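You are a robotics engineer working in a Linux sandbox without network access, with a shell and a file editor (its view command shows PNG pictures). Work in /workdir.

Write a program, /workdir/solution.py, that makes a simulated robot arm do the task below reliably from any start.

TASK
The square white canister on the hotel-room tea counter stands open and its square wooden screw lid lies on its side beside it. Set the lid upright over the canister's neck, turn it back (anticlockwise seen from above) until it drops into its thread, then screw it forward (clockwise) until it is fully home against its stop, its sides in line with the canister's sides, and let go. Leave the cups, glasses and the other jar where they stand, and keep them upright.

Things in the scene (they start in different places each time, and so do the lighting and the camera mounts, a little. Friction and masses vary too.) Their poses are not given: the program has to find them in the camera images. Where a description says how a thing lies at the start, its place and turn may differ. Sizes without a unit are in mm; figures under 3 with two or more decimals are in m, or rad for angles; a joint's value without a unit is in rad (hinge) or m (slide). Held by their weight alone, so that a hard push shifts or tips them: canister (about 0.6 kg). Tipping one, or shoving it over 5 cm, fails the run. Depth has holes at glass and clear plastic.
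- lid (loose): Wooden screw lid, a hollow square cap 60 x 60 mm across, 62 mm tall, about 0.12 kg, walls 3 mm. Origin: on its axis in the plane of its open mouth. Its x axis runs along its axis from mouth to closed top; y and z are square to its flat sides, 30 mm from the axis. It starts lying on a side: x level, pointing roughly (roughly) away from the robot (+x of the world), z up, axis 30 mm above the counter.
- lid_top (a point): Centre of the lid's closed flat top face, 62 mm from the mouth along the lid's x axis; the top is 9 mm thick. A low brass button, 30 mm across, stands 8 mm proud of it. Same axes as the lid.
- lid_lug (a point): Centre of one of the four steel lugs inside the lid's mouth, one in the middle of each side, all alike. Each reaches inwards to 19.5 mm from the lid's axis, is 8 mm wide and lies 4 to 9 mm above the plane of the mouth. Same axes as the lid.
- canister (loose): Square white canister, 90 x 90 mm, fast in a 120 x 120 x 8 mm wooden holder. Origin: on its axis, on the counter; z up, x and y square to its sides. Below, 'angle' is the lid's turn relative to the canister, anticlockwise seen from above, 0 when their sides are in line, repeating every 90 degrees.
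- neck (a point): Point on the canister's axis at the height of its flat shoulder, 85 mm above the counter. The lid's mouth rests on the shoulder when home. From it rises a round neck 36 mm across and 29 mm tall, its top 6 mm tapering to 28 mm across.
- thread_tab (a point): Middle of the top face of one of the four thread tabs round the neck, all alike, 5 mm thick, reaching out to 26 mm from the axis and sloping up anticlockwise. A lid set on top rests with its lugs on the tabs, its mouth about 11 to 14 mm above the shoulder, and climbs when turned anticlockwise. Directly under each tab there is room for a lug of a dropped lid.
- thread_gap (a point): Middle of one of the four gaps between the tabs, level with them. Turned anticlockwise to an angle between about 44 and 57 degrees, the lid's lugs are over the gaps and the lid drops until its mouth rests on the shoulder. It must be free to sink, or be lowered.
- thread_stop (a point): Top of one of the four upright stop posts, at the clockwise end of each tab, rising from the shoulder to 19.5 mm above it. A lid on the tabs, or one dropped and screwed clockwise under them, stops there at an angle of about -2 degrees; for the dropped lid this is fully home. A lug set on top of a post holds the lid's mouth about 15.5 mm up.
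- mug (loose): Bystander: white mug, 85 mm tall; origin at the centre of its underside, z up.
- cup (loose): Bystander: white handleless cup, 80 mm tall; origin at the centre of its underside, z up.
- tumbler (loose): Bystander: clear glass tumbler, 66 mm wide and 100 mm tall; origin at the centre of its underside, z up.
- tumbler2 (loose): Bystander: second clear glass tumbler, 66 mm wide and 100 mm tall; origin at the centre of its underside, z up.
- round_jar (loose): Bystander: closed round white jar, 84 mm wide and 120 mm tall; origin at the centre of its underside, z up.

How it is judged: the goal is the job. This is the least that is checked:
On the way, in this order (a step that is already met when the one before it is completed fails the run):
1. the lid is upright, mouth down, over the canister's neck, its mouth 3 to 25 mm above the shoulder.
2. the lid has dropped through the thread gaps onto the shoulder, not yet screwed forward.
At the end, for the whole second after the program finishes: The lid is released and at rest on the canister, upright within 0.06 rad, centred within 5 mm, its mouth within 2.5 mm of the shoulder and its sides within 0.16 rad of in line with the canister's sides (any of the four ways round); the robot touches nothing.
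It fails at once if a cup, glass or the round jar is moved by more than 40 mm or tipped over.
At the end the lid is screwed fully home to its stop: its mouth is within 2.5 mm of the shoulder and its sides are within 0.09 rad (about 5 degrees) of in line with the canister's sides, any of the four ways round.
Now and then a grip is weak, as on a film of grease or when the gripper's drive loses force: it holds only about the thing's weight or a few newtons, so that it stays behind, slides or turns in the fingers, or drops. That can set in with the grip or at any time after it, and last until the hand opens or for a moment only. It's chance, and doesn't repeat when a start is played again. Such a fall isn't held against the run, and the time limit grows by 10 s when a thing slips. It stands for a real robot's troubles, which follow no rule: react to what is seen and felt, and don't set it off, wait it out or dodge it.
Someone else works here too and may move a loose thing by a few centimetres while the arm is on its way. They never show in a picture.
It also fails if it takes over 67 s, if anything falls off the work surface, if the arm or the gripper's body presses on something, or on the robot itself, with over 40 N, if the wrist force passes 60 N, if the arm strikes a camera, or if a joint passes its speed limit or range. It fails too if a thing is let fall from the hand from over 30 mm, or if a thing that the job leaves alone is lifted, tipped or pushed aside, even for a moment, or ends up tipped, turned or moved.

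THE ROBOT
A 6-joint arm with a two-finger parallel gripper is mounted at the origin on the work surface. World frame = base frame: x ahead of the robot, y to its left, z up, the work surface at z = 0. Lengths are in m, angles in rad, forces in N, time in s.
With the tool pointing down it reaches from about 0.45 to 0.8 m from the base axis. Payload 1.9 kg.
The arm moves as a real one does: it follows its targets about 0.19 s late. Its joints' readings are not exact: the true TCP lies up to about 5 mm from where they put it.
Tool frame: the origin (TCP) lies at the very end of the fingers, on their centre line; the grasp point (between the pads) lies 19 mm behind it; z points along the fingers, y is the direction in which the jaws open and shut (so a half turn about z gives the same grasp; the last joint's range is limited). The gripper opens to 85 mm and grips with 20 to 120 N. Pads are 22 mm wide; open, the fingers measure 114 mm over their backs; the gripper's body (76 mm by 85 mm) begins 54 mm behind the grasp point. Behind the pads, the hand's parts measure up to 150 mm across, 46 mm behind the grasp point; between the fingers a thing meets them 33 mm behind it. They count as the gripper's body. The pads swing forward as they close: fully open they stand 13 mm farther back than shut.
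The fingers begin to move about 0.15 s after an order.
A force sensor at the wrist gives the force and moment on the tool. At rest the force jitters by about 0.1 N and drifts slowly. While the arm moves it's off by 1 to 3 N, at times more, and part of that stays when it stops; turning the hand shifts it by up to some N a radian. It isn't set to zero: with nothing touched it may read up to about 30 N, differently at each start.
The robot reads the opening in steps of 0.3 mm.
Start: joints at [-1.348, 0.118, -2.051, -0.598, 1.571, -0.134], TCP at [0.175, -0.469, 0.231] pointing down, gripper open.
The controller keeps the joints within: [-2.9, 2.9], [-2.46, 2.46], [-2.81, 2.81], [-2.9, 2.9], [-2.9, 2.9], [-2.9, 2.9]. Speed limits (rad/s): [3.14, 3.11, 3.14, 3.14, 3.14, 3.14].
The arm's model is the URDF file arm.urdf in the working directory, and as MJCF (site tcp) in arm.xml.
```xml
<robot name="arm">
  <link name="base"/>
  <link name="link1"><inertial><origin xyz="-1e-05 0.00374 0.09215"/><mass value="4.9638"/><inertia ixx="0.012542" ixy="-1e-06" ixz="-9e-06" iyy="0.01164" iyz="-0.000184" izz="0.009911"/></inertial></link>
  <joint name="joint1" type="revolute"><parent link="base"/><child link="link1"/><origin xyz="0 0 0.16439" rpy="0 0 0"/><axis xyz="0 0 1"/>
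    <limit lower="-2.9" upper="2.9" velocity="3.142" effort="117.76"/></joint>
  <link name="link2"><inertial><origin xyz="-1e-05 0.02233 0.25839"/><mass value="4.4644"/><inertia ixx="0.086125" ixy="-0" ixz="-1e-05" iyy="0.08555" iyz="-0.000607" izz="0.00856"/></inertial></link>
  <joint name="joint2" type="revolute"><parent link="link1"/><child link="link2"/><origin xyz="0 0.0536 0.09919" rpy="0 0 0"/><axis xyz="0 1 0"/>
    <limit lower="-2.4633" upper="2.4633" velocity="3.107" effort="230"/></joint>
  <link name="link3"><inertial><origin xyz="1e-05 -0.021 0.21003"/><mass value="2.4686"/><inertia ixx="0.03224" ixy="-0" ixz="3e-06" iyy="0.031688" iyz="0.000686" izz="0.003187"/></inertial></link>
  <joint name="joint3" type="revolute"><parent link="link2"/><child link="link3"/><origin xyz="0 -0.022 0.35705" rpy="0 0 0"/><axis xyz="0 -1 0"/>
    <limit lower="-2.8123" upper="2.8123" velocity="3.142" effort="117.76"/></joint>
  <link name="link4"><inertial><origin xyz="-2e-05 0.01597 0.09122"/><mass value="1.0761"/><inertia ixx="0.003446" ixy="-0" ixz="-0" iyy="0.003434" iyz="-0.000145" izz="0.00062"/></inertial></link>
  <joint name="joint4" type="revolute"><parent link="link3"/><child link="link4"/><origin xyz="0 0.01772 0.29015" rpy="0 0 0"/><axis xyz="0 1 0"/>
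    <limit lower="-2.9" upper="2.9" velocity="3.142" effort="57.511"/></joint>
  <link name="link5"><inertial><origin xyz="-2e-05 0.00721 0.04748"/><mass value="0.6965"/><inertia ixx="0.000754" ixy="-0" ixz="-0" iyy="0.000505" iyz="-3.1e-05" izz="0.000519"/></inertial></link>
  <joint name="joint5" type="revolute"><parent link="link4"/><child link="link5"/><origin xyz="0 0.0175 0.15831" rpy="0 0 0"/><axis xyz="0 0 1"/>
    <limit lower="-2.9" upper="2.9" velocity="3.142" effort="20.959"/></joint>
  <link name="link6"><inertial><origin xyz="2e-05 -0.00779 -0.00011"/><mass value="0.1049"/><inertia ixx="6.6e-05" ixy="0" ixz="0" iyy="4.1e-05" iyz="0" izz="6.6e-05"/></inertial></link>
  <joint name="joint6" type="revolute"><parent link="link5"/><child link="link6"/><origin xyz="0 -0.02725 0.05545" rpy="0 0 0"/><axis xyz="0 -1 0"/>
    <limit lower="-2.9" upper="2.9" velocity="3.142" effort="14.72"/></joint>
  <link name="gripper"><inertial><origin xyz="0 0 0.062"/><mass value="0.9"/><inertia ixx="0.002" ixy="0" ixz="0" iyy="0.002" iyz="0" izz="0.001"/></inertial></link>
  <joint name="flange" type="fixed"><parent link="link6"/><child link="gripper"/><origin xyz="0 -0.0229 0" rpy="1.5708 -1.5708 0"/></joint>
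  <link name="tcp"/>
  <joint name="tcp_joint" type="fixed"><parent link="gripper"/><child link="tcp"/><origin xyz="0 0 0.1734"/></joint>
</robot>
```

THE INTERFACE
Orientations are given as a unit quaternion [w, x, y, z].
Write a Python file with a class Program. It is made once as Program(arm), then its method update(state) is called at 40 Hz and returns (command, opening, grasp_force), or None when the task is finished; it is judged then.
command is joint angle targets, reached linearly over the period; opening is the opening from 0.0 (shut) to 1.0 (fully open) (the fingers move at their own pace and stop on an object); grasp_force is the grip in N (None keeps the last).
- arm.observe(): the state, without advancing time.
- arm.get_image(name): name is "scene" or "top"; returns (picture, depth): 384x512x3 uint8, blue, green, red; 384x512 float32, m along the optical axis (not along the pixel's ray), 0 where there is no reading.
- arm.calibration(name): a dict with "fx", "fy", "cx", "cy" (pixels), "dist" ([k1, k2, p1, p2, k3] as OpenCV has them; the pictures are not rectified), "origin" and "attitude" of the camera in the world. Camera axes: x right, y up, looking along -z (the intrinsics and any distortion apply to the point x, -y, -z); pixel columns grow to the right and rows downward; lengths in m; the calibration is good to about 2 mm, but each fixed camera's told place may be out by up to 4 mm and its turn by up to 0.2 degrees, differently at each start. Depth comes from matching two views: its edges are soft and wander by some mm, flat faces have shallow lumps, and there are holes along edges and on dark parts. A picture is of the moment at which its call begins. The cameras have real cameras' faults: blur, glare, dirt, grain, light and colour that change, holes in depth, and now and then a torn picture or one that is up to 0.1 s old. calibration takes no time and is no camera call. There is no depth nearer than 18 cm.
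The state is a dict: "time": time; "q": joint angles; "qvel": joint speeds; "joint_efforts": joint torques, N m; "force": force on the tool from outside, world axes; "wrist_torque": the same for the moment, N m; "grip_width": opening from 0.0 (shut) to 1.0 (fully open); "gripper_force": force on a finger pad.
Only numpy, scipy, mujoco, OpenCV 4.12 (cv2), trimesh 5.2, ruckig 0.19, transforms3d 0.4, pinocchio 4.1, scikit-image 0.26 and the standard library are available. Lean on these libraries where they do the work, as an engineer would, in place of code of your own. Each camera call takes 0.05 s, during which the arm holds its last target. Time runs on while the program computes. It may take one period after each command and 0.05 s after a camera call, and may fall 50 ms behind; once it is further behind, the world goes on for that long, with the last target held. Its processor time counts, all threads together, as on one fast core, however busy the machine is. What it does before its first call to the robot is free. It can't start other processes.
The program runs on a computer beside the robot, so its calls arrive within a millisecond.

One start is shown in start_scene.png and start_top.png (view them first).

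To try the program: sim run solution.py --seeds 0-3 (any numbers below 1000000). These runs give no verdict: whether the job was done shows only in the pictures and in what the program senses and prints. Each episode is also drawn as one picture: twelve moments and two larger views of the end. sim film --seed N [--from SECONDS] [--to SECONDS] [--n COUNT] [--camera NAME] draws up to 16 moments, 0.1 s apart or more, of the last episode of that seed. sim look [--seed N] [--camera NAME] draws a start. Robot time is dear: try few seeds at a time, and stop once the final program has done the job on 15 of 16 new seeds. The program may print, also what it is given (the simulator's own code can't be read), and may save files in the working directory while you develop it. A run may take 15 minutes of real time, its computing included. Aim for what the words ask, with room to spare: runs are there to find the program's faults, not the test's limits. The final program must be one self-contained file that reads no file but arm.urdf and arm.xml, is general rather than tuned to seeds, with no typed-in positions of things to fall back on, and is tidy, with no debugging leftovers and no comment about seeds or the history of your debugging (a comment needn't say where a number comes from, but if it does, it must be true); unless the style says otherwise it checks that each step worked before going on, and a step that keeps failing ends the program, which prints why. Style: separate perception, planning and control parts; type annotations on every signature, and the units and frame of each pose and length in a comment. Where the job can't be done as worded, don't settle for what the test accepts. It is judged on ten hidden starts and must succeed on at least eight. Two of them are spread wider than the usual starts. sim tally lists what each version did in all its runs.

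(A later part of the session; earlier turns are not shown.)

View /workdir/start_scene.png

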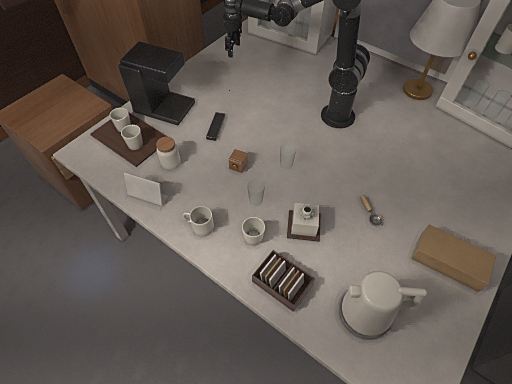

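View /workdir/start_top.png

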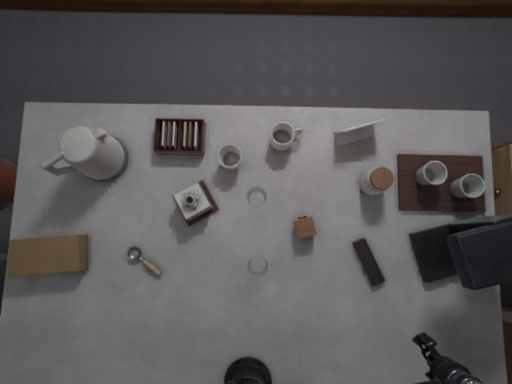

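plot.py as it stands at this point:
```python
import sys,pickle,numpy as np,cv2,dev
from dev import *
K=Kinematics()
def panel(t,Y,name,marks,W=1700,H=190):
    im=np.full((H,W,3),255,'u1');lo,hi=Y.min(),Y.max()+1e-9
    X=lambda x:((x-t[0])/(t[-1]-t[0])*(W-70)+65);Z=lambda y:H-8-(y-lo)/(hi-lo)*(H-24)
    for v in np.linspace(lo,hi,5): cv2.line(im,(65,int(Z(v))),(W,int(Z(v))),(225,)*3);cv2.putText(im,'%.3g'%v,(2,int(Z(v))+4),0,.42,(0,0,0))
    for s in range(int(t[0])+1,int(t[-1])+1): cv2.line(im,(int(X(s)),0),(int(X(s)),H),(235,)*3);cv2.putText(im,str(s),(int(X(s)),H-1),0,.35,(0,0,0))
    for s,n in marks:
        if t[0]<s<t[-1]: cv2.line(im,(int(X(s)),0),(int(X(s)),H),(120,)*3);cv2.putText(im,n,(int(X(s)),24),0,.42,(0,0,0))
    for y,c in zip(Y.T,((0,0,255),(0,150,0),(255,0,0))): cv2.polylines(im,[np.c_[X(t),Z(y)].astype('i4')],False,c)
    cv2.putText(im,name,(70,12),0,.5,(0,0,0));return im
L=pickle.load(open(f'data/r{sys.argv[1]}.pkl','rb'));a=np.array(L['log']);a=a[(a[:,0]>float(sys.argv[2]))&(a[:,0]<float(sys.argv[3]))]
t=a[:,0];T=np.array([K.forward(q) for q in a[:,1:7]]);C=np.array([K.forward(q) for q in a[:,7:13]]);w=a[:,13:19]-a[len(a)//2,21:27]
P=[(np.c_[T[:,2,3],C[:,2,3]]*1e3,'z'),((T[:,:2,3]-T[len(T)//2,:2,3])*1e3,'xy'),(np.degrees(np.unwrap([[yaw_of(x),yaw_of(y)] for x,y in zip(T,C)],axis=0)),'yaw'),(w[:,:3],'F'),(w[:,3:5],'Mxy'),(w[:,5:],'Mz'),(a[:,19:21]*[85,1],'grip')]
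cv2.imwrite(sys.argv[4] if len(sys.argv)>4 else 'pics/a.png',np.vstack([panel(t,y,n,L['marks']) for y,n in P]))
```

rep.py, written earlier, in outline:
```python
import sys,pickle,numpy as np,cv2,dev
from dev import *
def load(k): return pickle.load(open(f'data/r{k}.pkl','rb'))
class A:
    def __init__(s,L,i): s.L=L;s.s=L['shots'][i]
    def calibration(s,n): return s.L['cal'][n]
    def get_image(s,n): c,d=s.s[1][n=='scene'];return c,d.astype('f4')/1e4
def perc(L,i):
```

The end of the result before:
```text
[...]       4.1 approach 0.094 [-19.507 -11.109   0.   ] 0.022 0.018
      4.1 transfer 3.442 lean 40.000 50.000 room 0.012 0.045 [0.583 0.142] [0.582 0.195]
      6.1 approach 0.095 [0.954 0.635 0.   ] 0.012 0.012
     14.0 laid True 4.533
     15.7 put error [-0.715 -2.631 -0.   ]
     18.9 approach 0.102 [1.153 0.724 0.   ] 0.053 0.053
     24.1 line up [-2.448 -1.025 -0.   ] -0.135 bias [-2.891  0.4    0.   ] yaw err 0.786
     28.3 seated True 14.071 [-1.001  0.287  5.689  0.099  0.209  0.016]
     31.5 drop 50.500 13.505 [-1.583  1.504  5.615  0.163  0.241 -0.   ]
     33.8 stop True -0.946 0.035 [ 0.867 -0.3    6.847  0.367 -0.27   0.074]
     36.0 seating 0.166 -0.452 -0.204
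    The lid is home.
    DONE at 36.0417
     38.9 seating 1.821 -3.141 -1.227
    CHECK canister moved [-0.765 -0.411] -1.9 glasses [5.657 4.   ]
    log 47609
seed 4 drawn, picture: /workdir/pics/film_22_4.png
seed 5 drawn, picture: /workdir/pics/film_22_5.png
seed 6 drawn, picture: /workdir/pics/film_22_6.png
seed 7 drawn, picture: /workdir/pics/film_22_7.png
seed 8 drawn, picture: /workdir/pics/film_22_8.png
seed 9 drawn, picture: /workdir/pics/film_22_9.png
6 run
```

```bash
cd /workdir; python3 plot.py 49061 21 35 pics/b.png; python3 rep.py 45808:2 45808:3 45978:1 45978:9 45978:10 50836:1 50836:2 50836:3 | grep -v '^   ' | grep -v now | grep -v '^  0.0'; python3 - <<'E'
from rep import *
L=load('50836')
for i in range(1,7):
    s=L['shots'][i][4];c=s['clutter'];d=np.linalg.norm(c[:,:2]-[.57,-.29],axis=1);print(L['shots'][i][0],s['glasses'].tolist(),c[d<.14][:12].round(3).tolist())
print(*[x for x in load('45978')['txt'] if float(x[:5])>32 and 'way' not in x],sep='\n')
E
```

View /workdir/pics/a.png

View /workdir/pics/b.png

```text
 14.0 can score 0.909
 14.0 lid score 0.091 -0.200
 14.0 lid score 0.000 0.742
 14.0 canister [(0.88, 1.0, [447.0, 145.4, 0.0], 53.8), (0.66, 1.0, [447.0, 145.6, 0.0], 53.8)]
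 14.0 way [144, 199] True
 14.0 way [190, 252] False
 14.0 way [205, 251] False
 14.0 way [202, 249] False
 14.0 way [209, 249] False
 14.0 way [206, 255] False
 14.0 lid [(0.84, 0.79, [550.8, -220.4, 0.0], 48.3), (0.87, 1.0, [555.6, -222.4, 0.0], 48.2)]
 14.0 glass [0.89 0.84]
 14.0 put error [ 5.983  1.713 -0.   ]
 14.0 seating 382.501 -85.000 -5.531
 14.0 route 0.085 0 0 0.085
 17.0 can score 0.920
 17.0 lid score 0.091 -0.198
 17.0 lid score 0.000 0.640
 17.0 canister [(0.88, 1.0, [446.7, 145.7, 0.0], 53.8), (0.64, 1.0, [446.9, 145.6, 0.0], 53.6)]
 17.0 way [31, 256] True
 17.0 way [29, 252] False
 17.0 way [27, 239] False
 17.0 way [31, 248] False
 17.0 way [30, 236] False
 17.0 way [31, 261] False
 17.0 lid [(0.83, 0.14, [532.4, -245.7, 30.0], 51.8), (0.84, 0.73, [534.1, -248.4, 30.0], 48.9)]
 17.0 glass [0.91 0.84]
 17.0 approach 0.102 [ 0.461 -3.371 -1.   ] 0.053 0.053
  4.5 can score 0.896
  4.5 lid score 0.091 -0.200
  4.5 lid score 0.000 0.547
  4.5 canister [(0.88, 1.0, [569.9, -209.4, 0.0], 66.4), (0.84, 1.0, [569.8, -209.3, 0.0], 66.0)]
  4.5 way [455, 863] False
  4.5 way [456, 866] False
  4.5 way [453, 862] False
  4.5 way [456, 864] False
  4.5 way [453, 863] False
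  4.5 way [454, 865] False
  4.5 lid [(0.38, 1.0, [573.8, -550.4, 30.0], -4.5), (0.27, 1.0, [613.4, -535.4, 30.0], -12.5)]
the lid cannot be made out
 30.7 can score 0.869
 30.7 lid score 0.091 -0.200
 30.7 lid score 0.000 0.532
 30.7 canister [(0.88, 1.0, [569.9, -209.4, 0.0], 66.5), (0.84, 1.0, [569.8, -209.4, 0.0], 66.0)]
 30.7 way [462, 874] False
 30.7 way [463, 876] False
 30.7 way [459, 873] False
 30.7 way [464, 875] False
 30.7 way [460, 874] False
 30.7 way [461, 875] False
 30.7 lid [(0.38, 1.0, [573.7, -550.1, 30.0], -4.8), (0.27, 1.0, [614.0, -538.4, 30.0], -8.3)]
the lid cannot be made out
 32.8 can score 0.885
 32.8 lid score 0.091 -0.200
 32.8 lid score 0.000 0.543
 32.8 canister [(0.88, 1.0, [569.9, -209.4, 0.0], 66.5), (0.84, 1.0, [569.8, -209.3, 0.0], 65.9)]
 32.8 way [459, 860] False
 32.8 way [460, 858] False
 32.8 way [456, 858] False
 32.8 way [460, 861] False
 32.8 way [457, 859] False
 32.8 way [458, 862] False
 32.8 lid [(0.38, 1.0, [573.9, -551.6, 30.0], -4.2), (0.28, 1.0, [614.7, -536.9, 30.0], -9.6)]
 32.8 route 0.180 0 0 0.180
the lid cannot be made out
  4.0 can score 0.861
  4.0 lid score 0.091 -0.200
  4.0 lid score 0.000 0.679
  4.0 canister [(0.91, 1.0, [503.0, 267.0, 0.0], 24.6), (0.8, 1.0, [503.1, 267.0, 0.0], 24.5)]
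  4.0 way [179, 415] False
  4.0 way [192, 416] False
  4.0 way [193, 391] True
  4.0 way [172, 410] False
  4.0 way [178, 406] False
  4.0 way [189, 405] False
  4.0 lid [(0.4, 0.37, [539.7, -232.1, 30.0], -20.1), (0.72, 0.72, [528.6, -258.6, 30.0], -17.5)]
  4.0 glass [0.92 0.85]
  4.0 approach 0.095 [ 8.834 12.16   0.   ] 0.040 0.040
  4.0 transfer 0.526 lean 40.000 50.000 room 0.040 0.045 [ 0.559 -0.268] [ 0.563 -0.257]
  4.0 route 0.085 0 0 0.085
  5.9 can score 0.893
  5.9 lid score 0.091 -0.197
  5.9 lid score 0.000 0.716
  5.9 canister [(0.91, 1.0, [503.0, 267.0, 0.0], 24.6), (0.79, 1.0, [503.2, 267.0, 0.0], 24.5)]
  5.9 way [123, 397] False
  5.9 way [137, 400] False
  5.9 way [129, 396] False
  5.9 way [96, 386] False
  5.9 way [138, 392] False
  5.9 way [137, 368] True
  5.9 lid [(0.68, 0.28, [607.4, -243.8, 30.0], 167.3), (0.72, 0.61, [588.1, -278.1, 30.0], 161.9)]
  5.9 glass [0.91 0.84]
  5.9 approach 0.095 [ 0.474 -0.585  0.   ] 0.040 0.040
  5.9 transfer 0.776 lean 30.000 60.000 room 0.024 0.041 [ 0.557 -0.268] [ 0.564 -0.256]
  5.9 route 0.085 0 0 0.085
 10.1 can score 0.885
 10.1 lid score 0.091 -0.200
 10.1 lid score 0.000 0.814
 10.1 canister [(0.92, 1.0, [502.9, 267.1, 0.0], 24.7), (0.81, 1.0, [503.2, 267.0, 0.0], 24.5)]
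 10.1 way [201, 437] False
 10.1 way [193, 446] False
 10.1 way [203, 409] False
 10.1 way [205, 444] False
 10.1 way [203, 424] True
 10.1 way [204, 436] False
 10.1 lid [(0.75, 0.51, [534.3, -250.8, 30.0], -26.9), (0.73, 0.91, [529.4, -256.7, 30.0], -18.5)]
 10.1 glass [0.9  0.86]
 10.1 approach 0.094 [0.229 1.908 0.   ] 0.024 0.024
4.0 [[0.6680000000000005, -0.03599999999999959], [0.39600000000000024, -0.03599999999999959]] []
5.9083 [[0.6680000000000005, -0.03599999999999959], [0.40000000000000024, -0.031999999999999584]] []
10.075 [[0.6680000000000005, -0.03599999999999959], [0.40000000000000024, -0.03599999999999959]] []
12.175 [[0.6680000000000005, -0.03599999999999959], [0.40000000000000024, -0.03599999999999959]] []
16.1833 [[0.6680000000000005, -0.03599999999999959], [0.40000000000000024, -0.031999999999999584]] []
20.3583 [[0.6680000000000005, -0.03599999999999959], [0.40000000000000024, -0.03599999999999959]] []
 32.8 can score 0.885
 32.8 lid score 0.091 -0.200
 32.8 lid score 0.000 0.543
 32.8 canister [(0.88, 1.0, [569.9, -209.4, 0.0], 66.5), (0.84, 1.0, [569.8, -209.3, 0.0], 65.9)]
 32.8 lid [(0.38, 1.0, [573.9, -551.6, 30.0], -4.2), (0.28, 1.0, [614.7, -536.9, 30.0], -9.6)]
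 32.8 route 0.180 0 0 0.180
 36.3 can score 0.869
 36.3 lid score 0.091 -0.200
 36.3 lid score 0.000 0.736
 36.3 canister [(0.88, 1.0, [569.8, -209.4, 0.0], 66.4), (0.84, 1.0, [569.8, -209.4, 0.0], 65.9)]
 36.3 lid [(0.85, 1.0, [456.4, 254.4, 0.0], 8.9), (0.81, 1.0, [458.6, 258.4, 0.0], 9.7)]
 36.3 glass [0.92 0.88]
 36.3 seating 479.078 -85.000 33.102
 36.3 route 0.180 0 0 0.180
 40.4 can score 0.893
 40.4 lid score 0.091 -0.200
 40.4 lid score 0.000 0.539
 40.4 canister [(0.88, 1.0, [569.8, -209.4, 0.0], 66.5), (0.84, 1.0, [569.8, -209.4, 0.0], 66.0)]
 40.4 lid [(0.38, 1.0, [573.7, -549.7, 30.0], -5.0), (0.26, 1.0, [613.3, -536.2, 30.0], -11.4)]
 42.5 can score 0.901
 42.5 lid score 0.091 -0.200
 42.5 lid score 0.000 0.540
 42.5 canister [(0.88, 1.0, [569.9, -209.4, 0.0], 66.4), (0.84, 1.0, [569.8, -209.3, 0.0], 65.9)]
 42.5 lid [(0.84, 0.29, [456.0, 255.4, 0.0], 9.1), (0.8, 1.0, [458.2, 258.5, 0.0], 9.3)]
 42.5 glass [0.91 0.86]
 42.5 seating 480.885 -85.000 33.132
 42.5 route 0.085 0 0 0.085
 44.7 can score 0.889
 44.7 lid score 0.091 -0.200
 44.7 lid score 0.000 0.541
 44.7 canister [(0.88, 1.0, [569.9, -209.5, 0.0], 66.5), (0.84, 1.0, [569.8, -209.4, 0.0], 66.0)]
 44.7 lid [(0.39, 1.0, [573.9, -551.7, 30.0], -4.0), (0.25, 1.0, [612.9, -538.2, 30.0], -8.7)]
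 44.7 route 0.180 0 0 0.180
 48.7 can score 0.867
 48.7 lid score 0.091 -0.200
 48.7 lid score 0.000 0.693
 48.7 canister [(0.88, 1.0, [569.9, -209.4, 0.0], 66.4), (0.84, 1.0, [569.8, -209.4, 0.0], 65.9)]
 48.7 lid [(0.84, 1.0, [456.5, 254.4, 0.0], 8.8), (0.8, 1.0, [458.4, 258.3, 0.0], 9.9)]
 48.7 glass [0.92 0.84]
 48.7 seating 479.077 -85.000 33.132
```

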